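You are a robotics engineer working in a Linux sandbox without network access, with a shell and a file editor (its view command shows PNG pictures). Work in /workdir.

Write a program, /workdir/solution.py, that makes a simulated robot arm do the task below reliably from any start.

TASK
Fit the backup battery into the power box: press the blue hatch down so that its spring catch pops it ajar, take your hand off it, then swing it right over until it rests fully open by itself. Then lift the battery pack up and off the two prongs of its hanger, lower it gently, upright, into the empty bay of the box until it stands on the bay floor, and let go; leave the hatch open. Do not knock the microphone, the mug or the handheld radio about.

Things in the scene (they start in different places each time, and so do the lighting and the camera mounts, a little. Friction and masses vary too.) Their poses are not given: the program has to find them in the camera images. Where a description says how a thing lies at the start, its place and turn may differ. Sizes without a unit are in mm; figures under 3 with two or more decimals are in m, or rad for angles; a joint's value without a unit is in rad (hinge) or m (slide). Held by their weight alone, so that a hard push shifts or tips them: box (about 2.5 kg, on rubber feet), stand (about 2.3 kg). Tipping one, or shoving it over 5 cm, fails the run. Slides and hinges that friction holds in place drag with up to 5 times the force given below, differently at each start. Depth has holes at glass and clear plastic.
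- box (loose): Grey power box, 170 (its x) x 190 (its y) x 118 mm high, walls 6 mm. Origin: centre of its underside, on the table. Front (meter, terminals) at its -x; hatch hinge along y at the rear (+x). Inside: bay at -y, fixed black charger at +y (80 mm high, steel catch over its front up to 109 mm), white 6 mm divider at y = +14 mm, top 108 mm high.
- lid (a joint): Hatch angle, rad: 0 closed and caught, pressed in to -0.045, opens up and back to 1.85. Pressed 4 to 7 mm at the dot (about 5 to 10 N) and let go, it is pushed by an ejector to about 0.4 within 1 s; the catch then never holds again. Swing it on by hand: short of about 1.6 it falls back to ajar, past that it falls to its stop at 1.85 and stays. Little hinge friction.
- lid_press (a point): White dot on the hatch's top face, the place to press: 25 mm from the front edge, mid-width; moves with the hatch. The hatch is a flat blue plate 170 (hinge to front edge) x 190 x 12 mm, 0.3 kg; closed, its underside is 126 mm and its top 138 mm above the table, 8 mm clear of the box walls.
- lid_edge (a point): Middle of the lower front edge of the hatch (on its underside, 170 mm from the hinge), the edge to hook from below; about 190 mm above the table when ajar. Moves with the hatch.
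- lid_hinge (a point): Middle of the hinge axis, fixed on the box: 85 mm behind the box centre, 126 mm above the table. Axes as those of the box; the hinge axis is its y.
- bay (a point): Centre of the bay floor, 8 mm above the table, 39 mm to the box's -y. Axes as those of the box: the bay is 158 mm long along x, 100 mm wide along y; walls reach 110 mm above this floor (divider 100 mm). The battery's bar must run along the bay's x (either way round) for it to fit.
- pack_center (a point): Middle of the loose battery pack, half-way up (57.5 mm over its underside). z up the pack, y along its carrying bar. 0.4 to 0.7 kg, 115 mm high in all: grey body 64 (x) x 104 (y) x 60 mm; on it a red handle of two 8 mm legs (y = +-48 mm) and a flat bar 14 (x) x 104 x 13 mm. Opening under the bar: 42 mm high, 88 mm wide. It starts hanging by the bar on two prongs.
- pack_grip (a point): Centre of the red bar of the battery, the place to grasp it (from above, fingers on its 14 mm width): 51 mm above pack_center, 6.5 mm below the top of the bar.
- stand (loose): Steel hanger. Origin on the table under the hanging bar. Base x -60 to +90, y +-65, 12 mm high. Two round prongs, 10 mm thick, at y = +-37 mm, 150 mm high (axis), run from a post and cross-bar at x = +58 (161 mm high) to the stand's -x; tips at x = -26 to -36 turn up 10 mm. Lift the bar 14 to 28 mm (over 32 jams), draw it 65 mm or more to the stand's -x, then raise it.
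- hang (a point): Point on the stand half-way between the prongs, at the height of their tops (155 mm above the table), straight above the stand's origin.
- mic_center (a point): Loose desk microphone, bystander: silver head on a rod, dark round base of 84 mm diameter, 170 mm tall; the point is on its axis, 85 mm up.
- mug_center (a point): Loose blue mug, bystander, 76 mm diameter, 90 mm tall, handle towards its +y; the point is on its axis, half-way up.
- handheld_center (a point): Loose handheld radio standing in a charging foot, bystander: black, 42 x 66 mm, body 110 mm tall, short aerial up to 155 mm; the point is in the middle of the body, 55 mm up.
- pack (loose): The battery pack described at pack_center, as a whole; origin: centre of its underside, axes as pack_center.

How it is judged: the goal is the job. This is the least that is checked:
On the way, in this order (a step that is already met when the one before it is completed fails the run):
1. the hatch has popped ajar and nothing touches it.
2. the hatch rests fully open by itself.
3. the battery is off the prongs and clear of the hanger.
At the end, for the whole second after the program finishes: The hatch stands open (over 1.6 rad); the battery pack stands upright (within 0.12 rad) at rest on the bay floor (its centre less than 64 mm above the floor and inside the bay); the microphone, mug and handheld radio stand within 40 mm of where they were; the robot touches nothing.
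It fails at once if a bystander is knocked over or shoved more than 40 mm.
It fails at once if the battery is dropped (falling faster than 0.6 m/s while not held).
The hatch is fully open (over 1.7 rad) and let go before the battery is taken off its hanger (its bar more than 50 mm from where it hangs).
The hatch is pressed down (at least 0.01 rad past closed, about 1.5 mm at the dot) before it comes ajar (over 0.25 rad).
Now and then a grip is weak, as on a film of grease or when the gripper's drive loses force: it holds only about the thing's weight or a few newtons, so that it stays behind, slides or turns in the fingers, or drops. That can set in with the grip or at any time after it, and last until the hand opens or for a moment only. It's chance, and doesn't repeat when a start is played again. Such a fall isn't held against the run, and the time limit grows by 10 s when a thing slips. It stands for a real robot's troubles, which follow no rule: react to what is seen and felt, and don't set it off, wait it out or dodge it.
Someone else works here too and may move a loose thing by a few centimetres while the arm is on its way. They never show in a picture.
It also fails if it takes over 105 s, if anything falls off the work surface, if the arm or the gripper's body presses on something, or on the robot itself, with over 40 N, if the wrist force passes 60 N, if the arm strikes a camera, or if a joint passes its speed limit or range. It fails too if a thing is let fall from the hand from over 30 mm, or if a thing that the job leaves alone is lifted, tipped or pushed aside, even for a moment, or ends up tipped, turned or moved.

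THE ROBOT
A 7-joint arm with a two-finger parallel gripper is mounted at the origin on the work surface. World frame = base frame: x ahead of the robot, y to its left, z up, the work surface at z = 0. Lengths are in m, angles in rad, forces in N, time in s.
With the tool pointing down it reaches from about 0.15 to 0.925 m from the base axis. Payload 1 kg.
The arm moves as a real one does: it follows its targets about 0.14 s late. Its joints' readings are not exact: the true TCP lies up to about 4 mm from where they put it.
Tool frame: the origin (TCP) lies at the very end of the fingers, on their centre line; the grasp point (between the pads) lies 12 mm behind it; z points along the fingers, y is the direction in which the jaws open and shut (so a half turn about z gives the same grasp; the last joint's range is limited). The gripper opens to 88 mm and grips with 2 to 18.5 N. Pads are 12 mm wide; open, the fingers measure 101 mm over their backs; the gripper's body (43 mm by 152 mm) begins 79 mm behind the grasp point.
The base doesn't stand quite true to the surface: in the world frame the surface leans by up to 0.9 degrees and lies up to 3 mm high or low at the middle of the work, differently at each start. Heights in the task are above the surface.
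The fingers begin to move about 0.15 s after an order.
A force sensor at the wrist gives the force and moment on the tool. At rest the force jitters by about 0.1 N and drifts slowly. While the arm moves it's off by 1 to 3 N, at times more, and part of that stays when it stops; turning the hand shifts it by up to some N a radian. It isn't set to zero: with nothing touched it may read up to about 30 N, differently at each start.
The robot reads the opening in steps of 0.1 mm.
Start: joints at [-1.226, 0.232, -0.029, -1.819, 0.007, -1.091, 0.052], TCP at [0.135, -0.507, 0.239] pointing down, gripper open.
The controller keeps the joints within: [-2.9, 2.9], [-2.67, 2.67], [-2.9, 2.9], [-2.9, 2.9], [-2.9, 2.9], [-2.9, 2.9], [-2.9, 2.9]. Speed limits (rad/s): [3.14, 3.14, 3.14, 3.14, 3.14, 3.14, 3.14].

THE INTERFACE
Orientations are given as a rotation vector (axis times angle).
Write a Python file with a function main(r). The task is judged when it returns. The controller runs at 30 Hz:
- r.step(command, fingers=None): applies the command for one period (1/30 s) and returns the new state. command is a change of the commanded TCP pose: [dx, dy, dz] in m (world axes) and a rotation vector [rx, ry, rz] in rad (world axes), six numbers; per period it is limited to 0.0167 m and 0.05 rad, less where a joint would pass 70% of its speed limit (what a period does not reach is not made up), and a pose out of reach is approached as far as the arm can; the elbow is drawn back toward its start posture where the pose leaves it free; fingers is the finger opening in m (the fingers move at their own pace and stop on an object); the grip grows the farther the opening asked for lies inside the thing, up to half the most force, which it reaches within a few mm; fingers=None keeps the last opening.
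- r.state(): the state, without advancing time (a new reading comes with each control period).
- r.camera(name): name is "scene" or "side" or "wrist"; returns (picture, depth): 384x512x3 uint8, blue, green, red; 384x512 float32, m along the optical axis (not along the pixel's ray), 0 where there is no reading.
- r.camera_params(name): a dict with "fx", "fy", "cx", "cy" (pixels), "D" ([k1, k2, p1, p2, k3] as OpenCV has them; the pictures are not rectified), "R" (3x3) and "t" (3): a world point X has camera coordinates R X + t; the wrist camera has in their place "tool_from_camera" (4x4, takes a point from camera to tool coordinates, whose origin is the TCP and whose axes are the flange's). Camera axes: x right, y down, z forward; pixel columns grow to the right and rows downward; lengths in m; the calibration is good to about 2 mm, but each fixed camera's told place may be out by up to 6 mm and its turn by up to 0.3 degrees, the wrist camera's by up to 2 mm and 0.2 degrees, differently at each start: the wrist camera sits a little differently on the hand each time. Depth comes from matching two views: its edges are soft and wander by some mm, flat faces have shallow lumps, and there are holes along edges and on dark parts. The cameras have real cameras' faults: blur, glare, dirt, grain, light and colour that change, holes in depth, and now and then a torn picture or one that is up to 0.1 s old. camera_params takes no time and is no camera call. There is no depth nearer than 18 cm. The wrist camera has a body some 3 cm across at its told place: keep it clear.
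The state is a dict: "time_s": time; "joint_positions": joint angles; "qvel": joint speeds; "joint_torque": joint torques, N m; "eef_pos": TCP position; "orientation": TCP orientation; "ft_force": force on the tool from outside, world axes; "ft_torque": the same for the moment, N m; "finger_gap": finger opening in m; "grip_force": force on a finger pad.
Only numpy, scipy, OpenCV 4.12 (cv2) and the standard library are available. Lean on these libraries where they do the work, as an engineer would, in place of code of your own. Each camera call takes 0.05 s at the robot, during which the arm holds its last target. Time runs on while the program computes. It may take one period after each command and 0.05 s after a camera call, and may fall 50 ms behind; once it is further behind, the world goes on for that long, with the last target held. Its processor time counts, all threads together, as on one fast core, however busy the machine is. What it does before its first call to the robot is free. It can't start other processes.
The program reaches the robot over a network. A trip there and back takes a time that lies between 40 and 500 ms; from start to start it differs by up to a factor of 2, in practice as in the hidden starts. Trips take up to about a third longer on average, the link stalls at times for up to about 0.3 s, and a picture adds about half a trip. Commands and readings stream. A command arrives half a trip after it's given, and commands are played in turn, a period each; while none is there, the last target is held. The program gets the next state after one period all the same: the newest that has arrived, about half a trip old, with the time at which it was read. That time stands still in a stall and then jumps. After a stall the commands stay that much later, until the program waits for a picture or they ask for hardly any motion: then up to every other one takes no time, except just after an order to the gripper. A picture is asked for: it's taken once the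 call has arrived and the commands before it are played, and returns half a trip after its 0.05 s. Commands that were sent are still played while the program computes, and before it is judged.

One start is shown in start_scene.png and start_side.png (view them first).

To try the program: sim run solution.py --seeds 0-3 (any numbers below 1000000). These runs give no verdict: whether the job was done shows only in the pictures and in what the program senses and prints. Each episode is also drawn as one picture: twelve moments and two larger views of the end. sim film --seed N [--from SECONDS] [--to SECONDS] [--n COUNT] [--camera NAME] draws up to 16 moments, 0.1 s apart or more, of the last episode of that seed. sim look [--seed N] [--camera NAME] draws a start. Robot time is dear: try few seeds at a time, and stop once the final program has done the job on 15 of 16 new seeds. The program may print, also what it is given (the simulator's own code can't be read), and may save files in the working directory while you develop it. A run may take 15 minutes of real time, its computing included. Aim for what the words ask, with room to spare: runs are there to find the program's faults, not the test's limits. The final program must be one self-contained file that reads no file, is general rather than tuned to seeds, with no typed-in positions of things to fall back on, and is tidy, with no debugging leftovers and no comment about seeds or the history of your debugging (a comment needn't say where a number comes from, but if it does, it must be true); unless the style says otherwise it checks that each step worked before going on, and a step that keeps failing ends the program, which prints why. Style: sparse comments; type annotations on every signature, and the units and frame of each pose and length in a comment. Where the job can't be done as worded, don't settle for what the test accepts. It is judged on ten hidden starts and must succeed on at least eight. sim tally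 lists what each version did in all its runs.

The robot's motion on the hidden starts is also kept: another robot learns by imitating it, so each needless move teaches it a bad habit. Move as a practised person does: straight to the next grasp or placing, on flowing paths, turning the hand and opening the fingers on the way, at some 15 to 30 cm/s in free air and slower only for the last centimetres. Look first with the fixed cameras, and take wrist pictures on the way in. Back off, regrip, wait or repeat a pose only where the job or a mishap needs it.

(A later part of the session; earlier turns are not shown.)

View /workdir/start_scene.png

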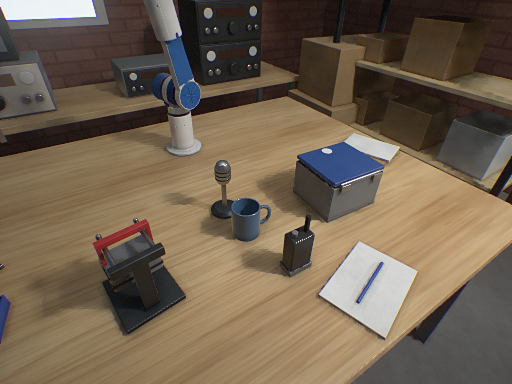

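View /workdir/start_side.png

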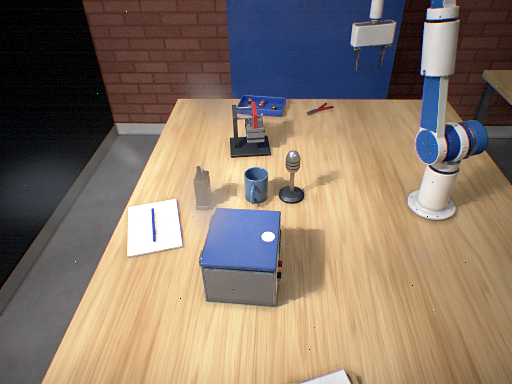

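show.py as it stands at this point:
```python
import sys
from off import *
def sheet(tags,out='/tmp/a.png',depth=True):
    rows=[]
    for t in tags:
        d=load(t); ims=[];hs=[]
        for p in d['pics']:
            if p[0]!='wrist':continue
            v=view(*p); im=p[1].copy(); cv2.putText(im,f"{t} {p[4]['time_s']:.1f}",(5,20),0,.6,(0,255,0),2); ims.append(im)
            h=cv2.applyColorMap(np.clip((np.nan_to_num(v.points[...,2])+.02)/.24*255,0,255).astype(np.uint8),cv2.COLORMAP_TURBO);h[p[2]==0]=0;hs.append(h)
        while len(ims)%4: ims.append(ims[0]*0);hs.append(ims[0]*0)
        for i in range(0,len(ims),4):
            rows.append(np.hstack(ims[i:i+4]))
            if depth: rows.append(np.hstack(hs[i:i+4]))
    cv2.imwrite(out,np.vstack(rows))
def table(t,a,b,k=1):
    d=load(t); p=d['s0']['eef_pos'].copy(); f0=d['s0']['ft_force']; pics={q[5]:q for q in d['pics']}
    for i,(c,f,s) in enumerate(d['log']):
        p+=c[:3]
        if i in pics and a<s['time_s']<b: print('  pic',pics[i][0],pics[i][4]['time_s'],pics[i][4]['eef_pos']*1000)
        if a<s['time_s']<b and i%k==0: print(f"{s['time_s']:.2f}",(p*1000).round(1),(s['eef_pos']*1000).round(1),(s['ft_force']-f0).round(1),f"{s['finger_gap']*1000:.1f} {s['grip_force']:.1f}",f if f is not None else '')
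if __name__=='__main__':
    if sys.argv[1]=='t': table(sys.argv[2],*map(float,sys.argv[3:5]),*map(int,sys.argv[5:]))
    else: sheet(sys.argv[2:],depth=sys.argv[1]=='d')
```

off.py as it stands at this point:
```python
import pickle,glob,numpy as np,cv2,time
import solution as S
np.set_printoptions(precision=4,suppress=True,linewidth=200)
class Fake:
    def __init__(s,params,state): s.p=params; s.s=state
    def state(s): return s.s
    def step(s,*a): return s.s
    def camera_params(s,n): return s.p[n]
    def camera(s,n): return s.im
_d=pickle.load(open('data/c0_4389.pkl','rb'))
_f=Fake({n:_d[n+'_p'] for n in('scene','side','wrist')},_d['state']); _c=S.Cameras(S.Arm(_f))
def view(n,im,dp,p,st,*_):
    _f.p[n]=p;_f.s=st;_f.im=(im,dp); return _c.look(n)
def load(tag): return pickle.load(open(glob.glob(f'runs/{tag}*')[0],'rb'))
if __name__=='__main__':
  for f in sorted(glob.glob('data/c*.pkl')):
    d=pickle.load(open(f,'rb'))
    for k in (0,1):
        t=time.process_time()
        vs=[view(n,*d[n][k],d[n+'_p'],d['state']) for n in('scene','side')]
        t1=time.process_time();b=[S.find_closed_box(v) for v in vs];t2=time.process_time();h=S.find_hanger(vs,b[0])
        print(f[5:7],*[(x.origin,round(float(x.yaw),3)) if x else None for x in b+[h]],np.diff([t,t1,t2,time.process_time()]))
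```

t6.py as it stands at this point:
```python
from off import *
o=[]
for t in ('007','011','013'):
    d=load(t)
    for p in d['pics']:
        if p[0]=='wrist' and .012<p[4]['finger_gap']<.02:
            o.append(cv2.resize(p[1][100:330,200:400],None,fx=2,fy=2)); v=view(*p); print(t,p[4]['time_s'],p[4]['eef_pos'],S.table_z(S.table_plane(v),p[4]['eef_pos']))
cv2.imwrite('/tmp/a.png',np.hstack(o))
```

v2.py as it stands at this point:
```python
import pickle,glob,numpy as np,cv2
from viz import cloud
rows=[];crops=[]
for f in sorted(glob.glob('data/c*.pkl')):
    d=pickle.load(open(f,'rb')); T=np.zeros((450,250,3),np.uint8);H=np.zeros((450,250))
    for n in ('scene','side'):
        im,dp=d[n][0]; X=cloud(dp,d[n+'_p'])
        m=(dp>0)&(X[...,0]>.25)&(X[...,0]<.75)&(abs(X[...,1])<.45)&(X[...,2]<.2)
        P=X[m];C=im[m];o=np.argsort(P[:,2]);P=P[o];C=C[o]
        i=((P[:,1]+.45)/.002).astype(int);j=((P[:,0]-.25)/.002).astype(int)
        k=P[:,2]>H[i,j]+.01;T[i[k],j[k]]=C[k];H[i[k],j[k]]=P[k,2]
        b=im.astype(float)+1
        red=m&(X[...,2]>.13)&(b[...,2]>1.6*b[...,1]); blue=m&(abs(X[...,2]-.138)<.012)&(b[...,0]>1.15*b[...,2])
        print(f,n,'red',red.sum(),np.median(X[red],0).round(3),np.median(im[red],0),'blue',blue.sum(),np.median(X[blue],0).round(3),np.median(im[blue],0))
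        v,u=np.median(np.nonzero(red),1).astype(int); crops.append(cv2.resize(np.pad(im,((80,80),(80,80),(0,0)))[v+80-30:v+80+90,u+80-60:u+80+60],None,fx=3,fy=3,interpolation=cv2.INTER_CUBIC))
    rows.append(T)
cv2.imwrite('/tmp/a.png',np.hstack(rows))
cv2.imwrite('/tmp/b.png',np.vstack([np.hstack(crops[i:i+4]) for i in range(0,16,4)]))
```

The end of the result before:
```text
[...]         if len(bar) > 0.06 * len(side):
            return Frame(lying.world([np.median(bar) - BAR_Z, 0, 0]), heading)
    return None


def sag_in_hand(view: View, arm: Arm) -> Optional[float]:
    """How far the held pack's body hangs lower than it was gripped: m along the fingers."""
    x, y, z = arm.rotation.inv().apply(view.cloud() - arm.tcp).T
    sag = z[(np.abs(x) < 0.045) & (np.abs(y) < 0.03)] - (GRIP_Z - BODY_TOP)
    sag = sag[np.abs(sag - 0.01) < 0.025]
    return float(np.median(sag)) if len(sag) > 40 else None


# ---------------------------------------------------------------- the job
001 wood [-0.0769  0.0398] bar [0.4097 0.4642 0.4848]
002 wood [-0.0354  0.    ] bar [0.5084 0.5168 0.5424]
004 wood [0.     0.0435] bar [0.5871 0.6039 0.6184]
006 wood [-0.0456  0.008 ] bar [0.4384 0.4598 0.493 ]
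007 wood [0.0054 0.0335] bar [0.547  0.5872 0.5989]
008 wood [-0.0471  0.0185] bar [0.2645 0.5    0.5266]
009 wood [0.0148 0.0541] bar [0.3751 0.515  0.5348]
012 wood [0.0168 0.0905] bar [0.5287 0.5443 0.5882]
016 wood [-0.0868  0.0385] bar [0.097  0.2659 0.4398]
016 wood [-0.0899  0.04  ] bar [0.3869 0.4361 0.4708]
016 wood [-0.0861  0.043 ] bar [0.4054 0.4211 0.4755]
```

```bash
cd /workdir; echo "{}" > inject.txt; sim run solution.py --seeds 100-107
```

```text
seed 100: ran (23.49 s, 0.12 s of it while the program computed)
  peaks (forces smoothed over 0.04 s; joint_speed as a share of its limit): {'wrist_N': 12.55, 'joint_speed': 0.39}
  printed:
    Done: the battery stands in the bay and the hatch is open.
seed 101: ran (26.48 s, 0.15 s of it while the program computed)
  peaks (forces smoothed over 0.04 s; joint_speed as a share of its limit): {'wrist_N': 15.45, 'joint_speed': 0.39}
  printed:
    The grip is weak: gripping again.
    Done: the battery stands in the bay and the hatch is open.
seed 102: ran (23.98 s, 0.14 s of it while the program computed)
  peaks (forces smoothed over 0.04 s; joint_speed as a share of its limit): {'wrist_N': 17.78, 'joint_speed': 0.39}; upsets: ['box was moved 26 mm at 3.9 s']
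  printed:
    Done: the battery stands in the bay and the hatch is open.
seed 103: ran (23.1 s, 0.13 s of it while the program computed)
  peaks (forces smoothed over 0.04 s; joint_speed as a share of its limit): {'wrist_N': 11.47, 'joint_speed': 0.36}; upsets: ['box was moved 18 mm at 2.9 s']
  printed:
    Done: the battery stands in the bay and the hatch is open.
seed 104: ran (28.32 s, 0.15 s of it while the program computed)
  peaks (forces smoothed over 0.04 s; joint_speed as a share of its limit): {'wrist_N': 10.64, 'joint_speed': 0.37}
  printed:
    The grip is weak: gripping again.
    Done: the battery stands in the bay and the hatch is open.
seed 105: ran (28.49 s, 0.13 s of it while the program computed)
  peaks (forces smoothed over 0.04 s; joint_speed as a share of its limit): {'wrist_N': 13.75, 'joint_speed': 0.41}; upsets: ['box was moved 29 mm at 5.4 s']
  printed:
    The grip is weak: gripping again.
    Done: the battery stands in the bay and the hatch is open.
seed 106: ran (24.32 s, 0.13 s of it while the program computed)
  peaks (forces smoothed over 0.04 s; joint_speed as a share of its limit): {'wrist_N': 11.54, 'joint_speed': 0.41}
  printed:
    Done: the battery stands in the bay and the hatch is open.
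seed 107: ran (27.69 s, 0.15 s of it while the program computed)
  peaks (forces smoothed over 0.04 s; joint_speed as a share of its limit): {'wrist_N': 15.09, 'joint_speed': 0.53}
  printed:
    The grip is weak: gripping again.
    Done: the battery stands in the bay and the hatch is open.
seed 100 drawn, picture: /workdir/pics/film_34_100.png
seed 101 drawn, picture: /workdir/pics/film_34_101.png
seed 102 drawn, picture: /workdir/pics/film_34_102.png
seed 103 drawn, picture: /workdir/pics/film_34_103.png
seed 104 drawn, picture: /workdir/pics/film_34_104.png
seed 105 drawn, picture: /workdir/pics/film_34_105.png
seed 106 drawn, picture: /workdir/pics/film_34_106.png
seed 107 drawn, picture: /workdir/pics/film_34_107.png
8 run
```

```bash
cd /workdir; sim run dev.py --seeds 104-105; ls runs | tail -2
```

```text
seed 104: ran (26.27 s, 0.11 s of it while the program computed)
  peaks (forces smoothed over 0.04 s; joint_speed as a share of its limit): {'wrist_N': 10.49, 'joint_speed': 0.37}
  printed:
    0.5 find_closed_box [591.2 258.3  -1.9] -0.158
    0.6 find_hanger [ 423.2 -264.6    0.3] -0.046
    4.7 find_closed_box [591.6 245.5   0.9] -0.132
    7.8 hatch_angle 0.3837
    7.8 find_open_box [587.9 248.2   0.9] -0.137
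    13.6 hatch_angle 1.8023
    13.9 find_pack [ 416.1 -270.8   50.9] 3.120
    16.1 sag_in_hand 0.0000
    20.6 find_open_box [589.4 247.5   0.9] -0.132
    20.6 sag_in_hand 0.0001
    24.6 find_pack [582.3 206.1   8.8] 1.439
    24.9 hatch_angle 1.7958
    Done: the battery stands in the bay and the hatch is open.
    saved 019_3302 t 24.8917
seed 105: ran (25.96 s, 0.11 s of it while the program computed)
  peaks (forces smoothed over 0.04 s; joint_speed as a share of its limit): {'wrist_N': 13.73, 'joint_speed': 0.41}; upsets: ['box was moved 29 mm at 5.4 s']
  printed:
    0.5 find_closed_box [578.9 234.2   9.1] -0.019
    0.6 find_hanger [ 564.7 -257.    -0.1] 0.105
    4.6 find_closed_box [586.7 224.9   2.1] 0.013
    7.8 hatch_angle 0.3845
    7.8 find_open_box [604.5 246.3   2.1] 0.010
    13.7 hatch_angle 1.8201
    14.1 find_pack [ 558.1 -258.6   54.5] 0.114
    16.2 sag_in_hand -0.0007
    20.7 find_open_box [606.1 245.5   2.1] 0.016
    20.7 sag_in_hand -0.0007
    24.3 find_pack [605.4 201.8   9.7] 1.602
    24.6 hatch_angle 1.8128
    Done: the battery stands in the bay and the hatch is open.
    saved 018_6503 t 24.5833
seed 104 drawn, picture: /workdir/pics/film_36_104.png
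seed 105 drawn, picture: /workdir/pics/film_36_105.png
2 run
018_6503.pkl
019_3302.pkl
```

```bash
cd /workdir; sim film --seed 101 --from 12.5 --to 17.5 --n 16 --camera wrist; sim film --seed 107 --from 13.5 --to 18.5 --n 16 --camera wrist; python3 show.py t 019 14.9 15.6 1; python3 show.py t 018 10 11 2
```

```text
picture: /workdir/pics/part_2_101.png
picture: /workdir/pics/part_3_107.png
14.93 [ 416.1 -270.8  146.9] [ 416.1 -271.   147.9] [-0.1 -0.3 -0. ] 50.0 0.0 
14.97 [ 416.1 -270.8  146.9] [ 416.2 -271.   147.6] [-0.3 -0.2 -0.1] 50.0 0.0 
15.00 [ 416.1 -270.8  146.9] [ 416.2 -271.1  147.3] [-0.6 -0.3 -0. ] 50.0 0.0 
15.03 [ 416.1 -270.8  146.9] [ 416.3 -271.1  147.1] [-0.4 -0.5  0. ] 49.3 0.0 
15.07 [ 416.1 -270.8  146.9] [ 416.3 -271.1  146.8] [-0.2 -0.4  0.3] 44.8 0.0 
15.10 [ 416.1 -270.8  146.9] [ 416.3 -271.1  146.6] [-0.3 -0.7  0.1] 39.8 0.0 
15.13 [ 416.1 -270.8  146.9] [ 416.3 -271.1  146.5] [-0.2 -0.7  0.2] 34.1 0.0 
15.17 [ 416.1 -270.8  146.9] [ 416.3 -271.1  146.5] [-0.  -0.6  0.1] 28.2 0.0 
15.20 [ 416.1 -270.8  146.9] [ 416.3 -271.2  146.6] [-0.2 -0.4 -0.1] 22.1 0.0 
15.23 [ 416.1 -270.8  146.9] [ 416.6 -271.2  146.7] [ 1.8 -0.3 -1. ] 15.9 0.8 
15.27 [ 416.1 -270.8  146.9] [ 416.9 -271.2  146.8] [ 0.6 -0.8 -1.7] 13.9 9.2 
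15.30 [ 416.1 -270.8  147.4] [ 416.8 -271.2  146.8] [ 0.7 -0.9 -1.2] 13.9 9.2 
15.33 [ 416.1 -270.8  148.1] [ 416.7 -271.2  146.8] [ 1.1 -1.  -2. ] 13.9 9.2 
15.37 [ 416.1 -270.8  149.3] [ 416.7 -271.1  146.8] [ 0.9 -0.8 -2.2] 13.9 9.2 
15.40 [ 416.1 -270.8  151.1] [ 416.6 -271.1  146.8] [ 0.9 -0.6 -1.9] 13.9 9.2 
15.43 [ 416.1 -270.8  153.2] [ 416.5 -271.1  146.8] [ 1.  -0.8 -2.4] 13.9 9.2 
15.46 [ 416.1 -270.8  155.7] [ 416.4 -271.1  146.8] [ 1.  -0.6 -2.5] 13.9 9.2 
15.50 [ 416.1 -270.8  158.3] [ 416.3 -271.   146.8] [ 0.9 -0.7 -2.6] 13.9 9.2 
15.53 [ 416.1 -270.8  160.9] [ 416.1 -271.   146.9] [ 1.  -0.9 -4.1] 13.9 9.2 
15.57 [ 416.1 -270.8  163.1] [ 415.6 -270.7  146.9] [ 0.6 -1.1 -5.2] 13.9 9.2 
10.05 [721.6 247.4 269.6] [701.  244.9 271.5] [-8.3 -2.8 -4.3] 0.4 0.5 
10.12 [722.8 247.4 269.4] [707.8 245.2 271.3] [-8.9 -2.8 -3.2] 0.4 0.4 
10.18 [723.  247.4 269.3] [712.6 245.6 271.1] [-8.8 -2.8 -3.5] 0.4 0.3 
10.25 [722.  247.4 269.4] [717.5 246.5 270.7] [-8.7 -2.8 -3.4] 0.4 0.2 
10.32 [718.9 247.4 269.8] [720.4 247.7 270.4] [-8.1 -2.9 -2.7] 0.4 0.2 
10.38 [713.  247.3 270.4] [722.1 248.2 270.1] [-8.6 -2.2 -3.5] 0.4 0.2 
10.45 [704.  247.3 271.4] [722.8 247.6 270. ] [-8.  -2.1 -2.9] 0.4 0.1 
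10.52 [692.1 247.1 272.7] [722.2 246.9 269.8] [-8.2 -2.4 -2.8] 1.8 0.0 
10.58 [677.3 246.7 274.2] [720.2 246.7 269.8] [-7.7 -2.1 -2.4] 10.7 0.0 
10.65 [660.7 245.  275.8] [714.9 246.6 270.1] [-8.3 -3.4 -4.1] 22.3 0.0 
10.72 [643.9 241.  277.2] [706.3 246.5 270.9] [-8.2 -1.4 -3.5] 34.5 0.0 
10.78 [629.  234.4 278. ] [694.9 246.  272.2] [-7.8 -2.7 -3.9] 45.4 0.0 
10.85 [617.  225.  278.1] [681.  244.9 274. ] [-6.8 -3.5 -3.2] 48.9 0.0 
10.92 [608.2 213.3 277.6] [665.2 243.1 275.9] [-7.6 -3.1 -3.1] 49.8 0.0 
10.98 [602.6 200.  276.6] [648.8 240.6 277.6] [-9.6 -2.2 -2. ] 50.0 0.0
```

View /workdir/pics/part_2_101.png

View /workdir/pics/part_3_107.png

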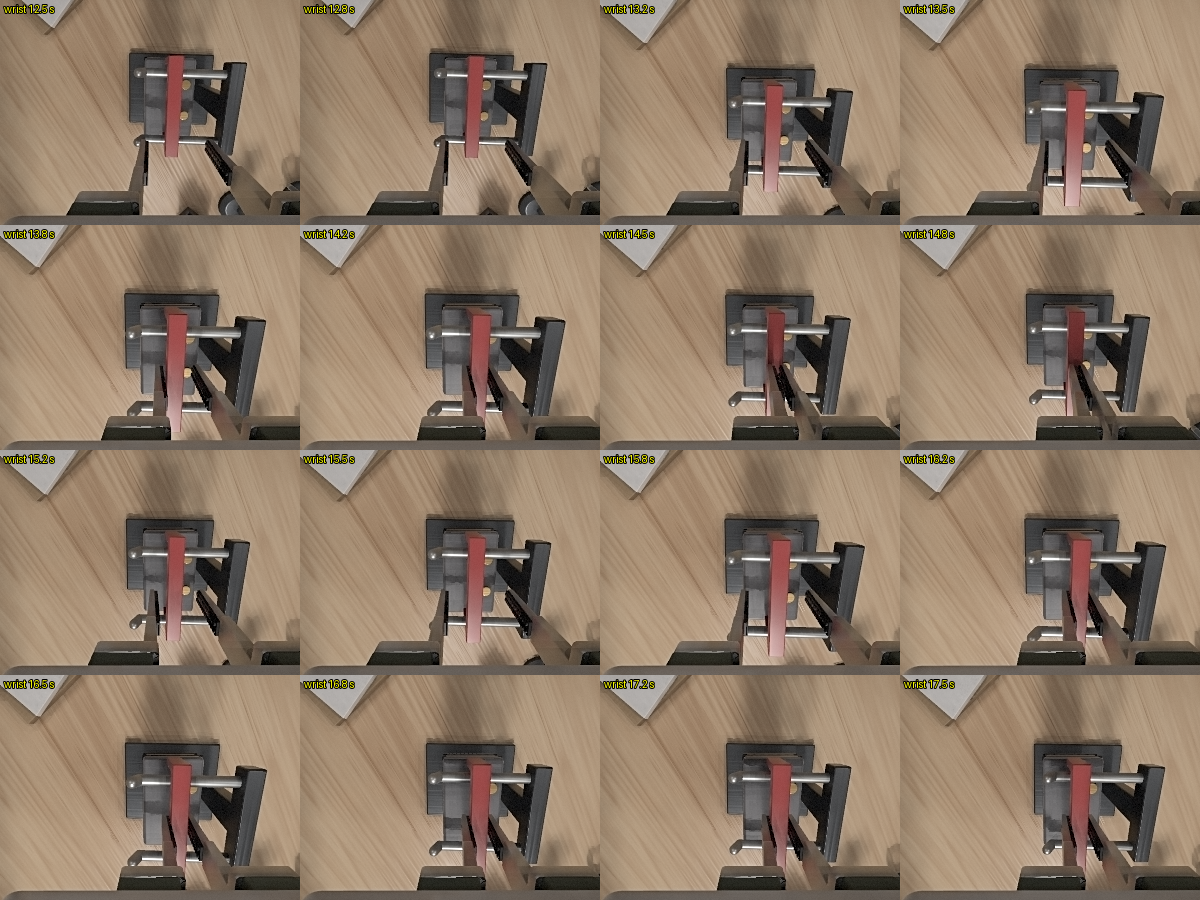

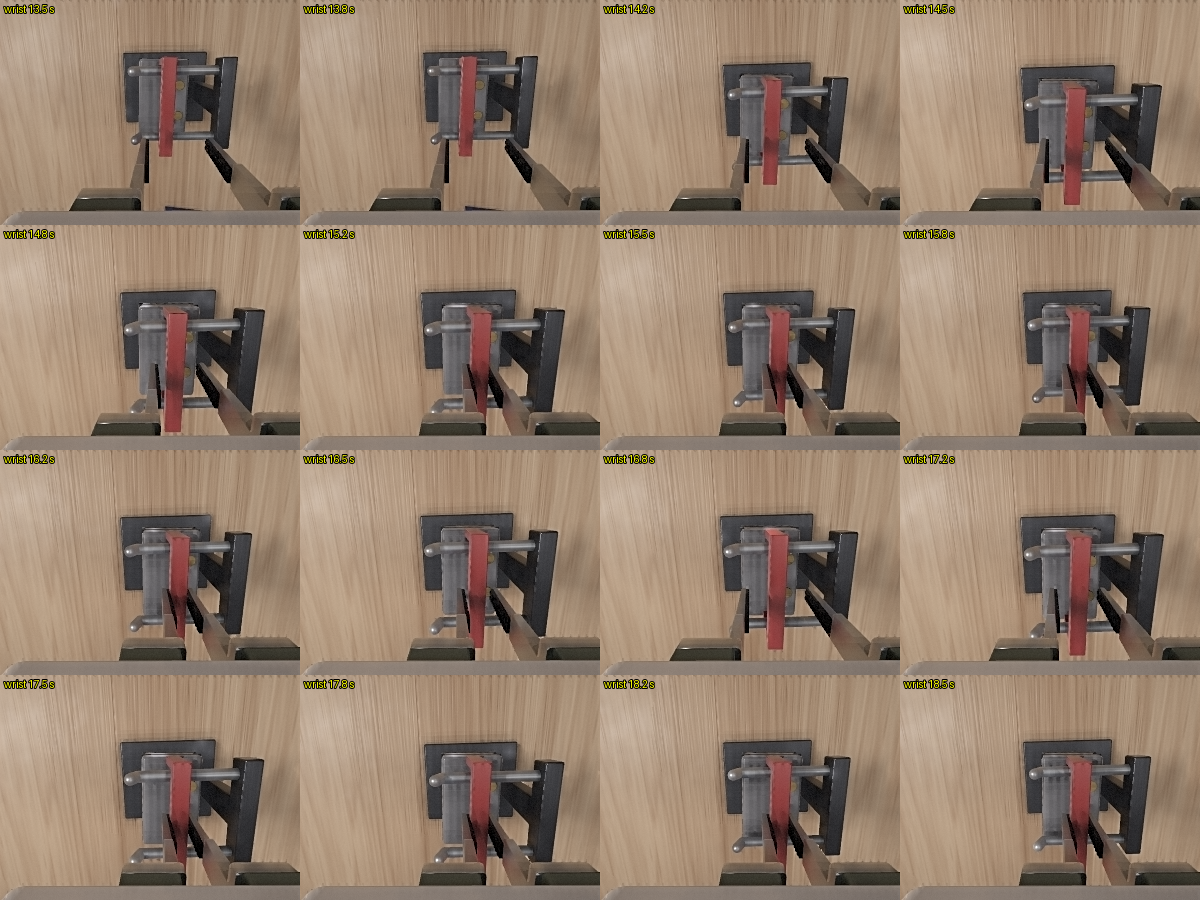

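```bash
cd /workdir; sim run solution.py --seeds 108-115; cat > ends.py <<'E'
import cv2,numpy as np,sys,glob
def mk(files,out):
    t=[]
    for f in files:
        im=cv2.imread(f)[675:]; im=cv2.resize(im,None,fx=.8,fy=.8); cv2.putText(im,f[-7:-4],(10,350),0,1,(0,0,255),2); t.append(im)
    cv2.imwrite(out,np.vstack([np.hstack(t[i:i+2]) for i in range(0,len(t),2)]))
mk(sorted(glob.glob('pics/film_34_*')),'/tmp/a.png')
mk([sorted(glob.glob(f'pics/film_*_{s}.png'))[-1] for s in range(108,116)],'/tmp/b.png')
E
python3 ends.py; sim tally
```

View /tmp/a.png

View /tmp/b.png

```text
seed 108: ran (23.88 s, 0.14 s of it while the program computed)
  peaks (forces smoothed over 0.04 s; joint_speed as a share of its limit): {'wrist_N': 18.1, 'joint_speed': 0.39}; upsets: ['box was moved 27 mm at 4.6 s']
  printed:
    Done: the battery stands in the bay and the hatch is open.
seed 109: ran (24.47 s, 0.15 s of it while the program computed)
  peaks (forces smoothed over 0.04 s; joint_speed as a share of its limit): {'wrist_N': 12.92, 'joint_speed': 0.32}
  printed:
    Done: the battery stands in the bay and the hatch is open.
seed 110: ran (22.6 s, 0.15 s of it while the program computed)
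  peaks (forces smoothed over 0.04 s; joint_speed as a share of its limit): {'wrist_N': 12.37, 'joint_speed': 0.58}
  printed:
    Done: the battery stands in the bay and the hatch is open.
seed 111: ran (24.87 s, 0.17 s of it while the program computed)
  peaks (forces smoothed over 0.04 s; joint_speed as a share of its limit): {'wrist_N': 13.94, 'joint_speed': 0.48}
  printed:
    Done: the battery stands in the bay and the hatch is open.
seed 112: ran (23.32 s, 0.13 s of it while the program computed)
  peaks (forces smoothed over 0.04 s; joint_speed as a share of its limit): {'wrist_N': 14.08, 'joint_speed': 0.49}
  printed:
    Done: the battery stands in the bay and the hatch is open.
seed 113: ran (25.08 s, 0.15 s of it while the program computed)
  peaks (forces smoothed over 0.04 s; joint_speed as a share of its limit): {'wrist_N': 11.1, 'joint_speed': 0.54}
  printed:
    Done: the battery stands in the bay and the hatch is open.
seed 114: ran (23.24 s, 0.1 s of it while the program computed)
  peaks (forces smoothed over 0.04 s; joint_speed as a share of its limit): {'wrist_N': 17.15, 'joint_speed': 0.32}
  printed:
    Done: the battery stands in the bay and the hatch is open.
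seed 115: ran (23.85 s, 0.12 s of it while the program computed)
  peaks (forces smoothed over 0.04 s; joint_speed as a share of its limit): {'wrist_N': 11.9, 'joint_speed': 0.54}
  printed:
    Done: the battery stands in the bay and the hatch is open.
seed 108 drawn, picture: /workdir/pics/film_44_108.png
seed 109 drawn, picture: /workdir/pics/film_44_109.png
seed 110 drawn, picture: /workdir/pics/film_44_110.png
seed 111 drawn, picture: /workdir/pics/film_44_111.png
seed 112 drawn, picture: /workdir/pics/film_44_112.png
seed 113 drawn, picture: /workdir/pics/film_44_113.png
seed 114 drawn, picture: /workdir/pics/film_44_114.png
seed 115 drawn, picture: /workdir/pics/film_44_115.png
8 run
version 1, cap.py: 8 runs, on seeds 0-7; peak wrist force 0 N, highest fall 0 mm, largest shift of a thing to be left alone 0 mm
version 2, dev.py: 2 runs, on seeds 0-1; peak wrist force 12 N, highest fall 0 mm, largest shift of a thing to be left alone 0 mm
version 3, dev.py: 8 runs, on seeds 2-7; peak wrist force 25 N, highest fall 0 mm, largest shift of a thing to be left alone 0 mm
version 4, dev.py: 4 runs, on seeds 0-3; peak wrist force 49 N, highest fall 166 mm, largest shift of a thing to be left alone 20 mm
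version 5, dev.py: 6 runs, on seeds 0-3,104-105; peak wrist force 14 N, highest fall 151 mm, largest shift of a thing to be left alone 0 mm
version 6, solution.py as it stands: 16 runs, on seeds 100-115; peak wrist force 18 N, highest fall 0 mm, largest shift of a thing to be left alone 0 mm
```

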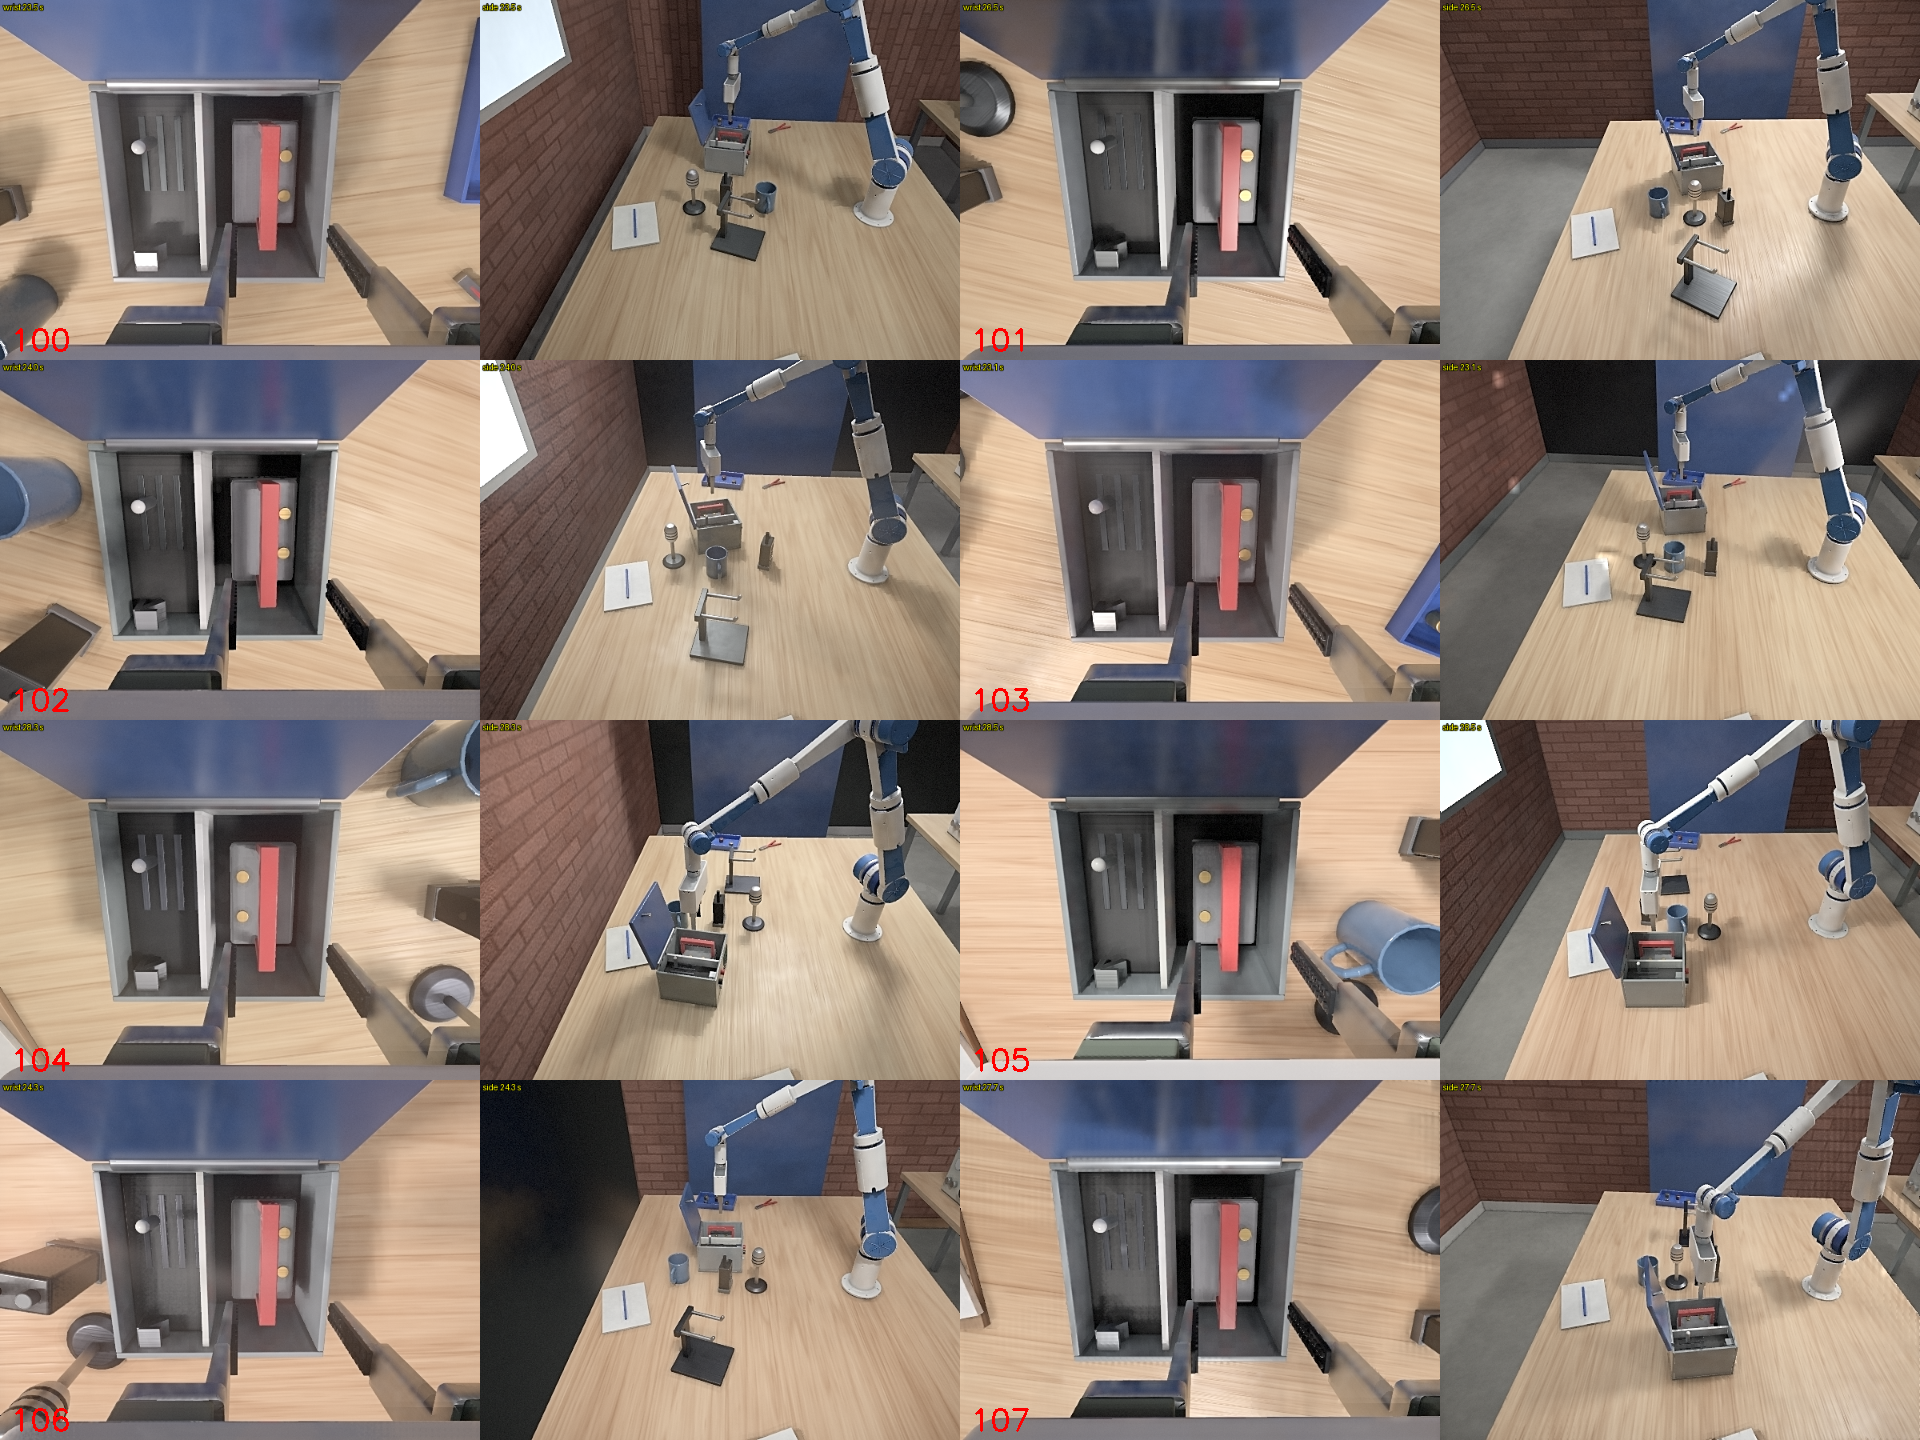

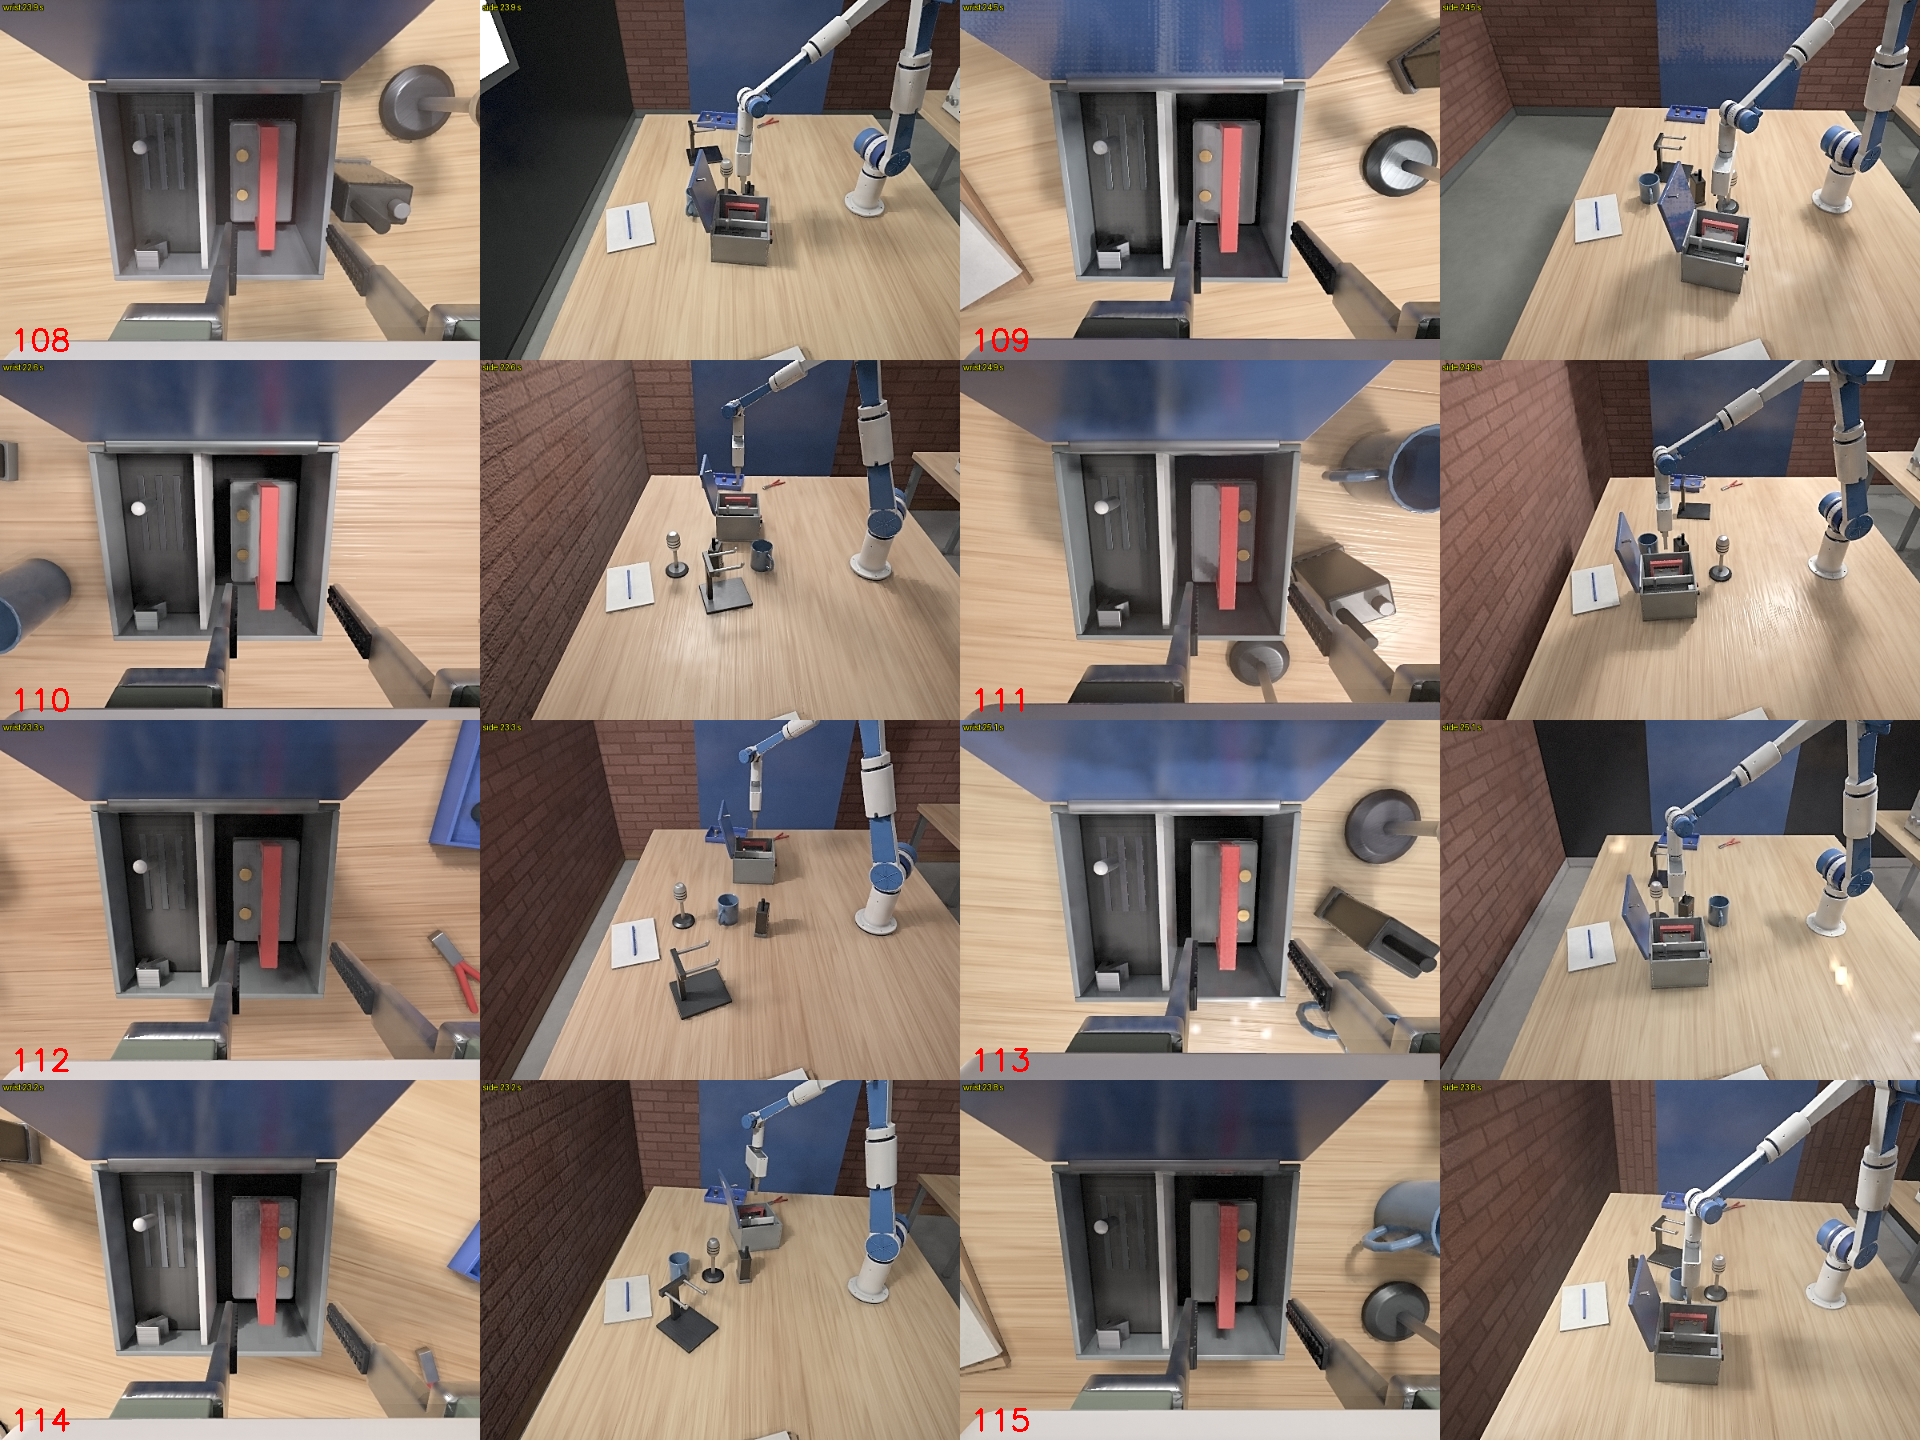

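```bash
cd /workdir; cat > t8.py <<'E'
from off import *
from scipy.spatial.transform import Rotation as Ro
d=load('017'); P=d['pics']; k=[i for i,p in enumerate(P) if p[0]=='wrist' and 15.5<p[4]['time_s']<17][0]
v=view(*P[k])
class Stub:
    def __init__(s): s.s=dict(P[k][4]); s.f0=s.s['ft_force'].copy(); s.n=0
    def state(s): return s.s
    def camera_params(s,n): return next(p[3] for p in P if p[0]==n)
    def camera(s,n): return next(p[1:3] for p in P if p[0]==n)
    def step(s,c,f=None):
        assert np.isfinite(c).all() and np.linalg.norm(c[:3])<.0167 and np.linalg.norm(c[3:])<.05,c
        q=s.s=dict(s.s); q['eef_pos']=q['eef_pos']+c[:3]; s.n+=1
        if f is not None: q['finger_gap']=max(f,.0139); q['grip_force']=9.2*(f==0)
        q['ft_force']=s.f0+[0,0,5*(q['finger_gap']<.02 and q['eef_pos'][0]>.42 and q['eef_pos'][2]<.094)]
        return q
j=S.Job(Stub()); j.arm.target[3]=S.wrap(j.arm.target[3],j.box.yaw)
ly=S.find_lying_pack(v,j.arm.tcp); print(j.search_handle(v,j.arm.tcp)); print(j.stand_up(ly,v),j.arm.target,j.arm.robot.n)
E
python3 t8.py; mkdir -p dev && mv cap.py dev.py ed.py edit.py ends.py inject.txt off.py show.py t*.py v2.py viz.py data runs dev/; rm -rf __pycache__; grep -n "open(\|seed\|import" solution.py; ls; sim tally | tail -1
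```

```text
[0.3102 0.2527 0.0393]
Frame(origin=array([0.4279, 0.2199, 0.0007]), yaw=np.float64(1.2871547569993531)) [0.4217 0.1987 0.1919 1.2872 0.    ] 180
8:from dataclasses import dataclass
9:from typing import Any, Callable, Optional, Sequence
11:import cv2
12:import numpy as np
13:from scipy import ndimage, optimize
14:from scipy.spatial.transform import Rotation
658:    def hatch_is_open(self) -> bool:
686:            if self.hatch_is_open():
888:        if not self.hatch_is_open():
dev
pics
solution.py
start_scene.png
start_side.png
version 6, solution.py as it stands: 16 runs, on seeds 100-115; peak wrist force 18 N, highest fall 0 mm, largest shift of a thing to be left alone 0 mm
```

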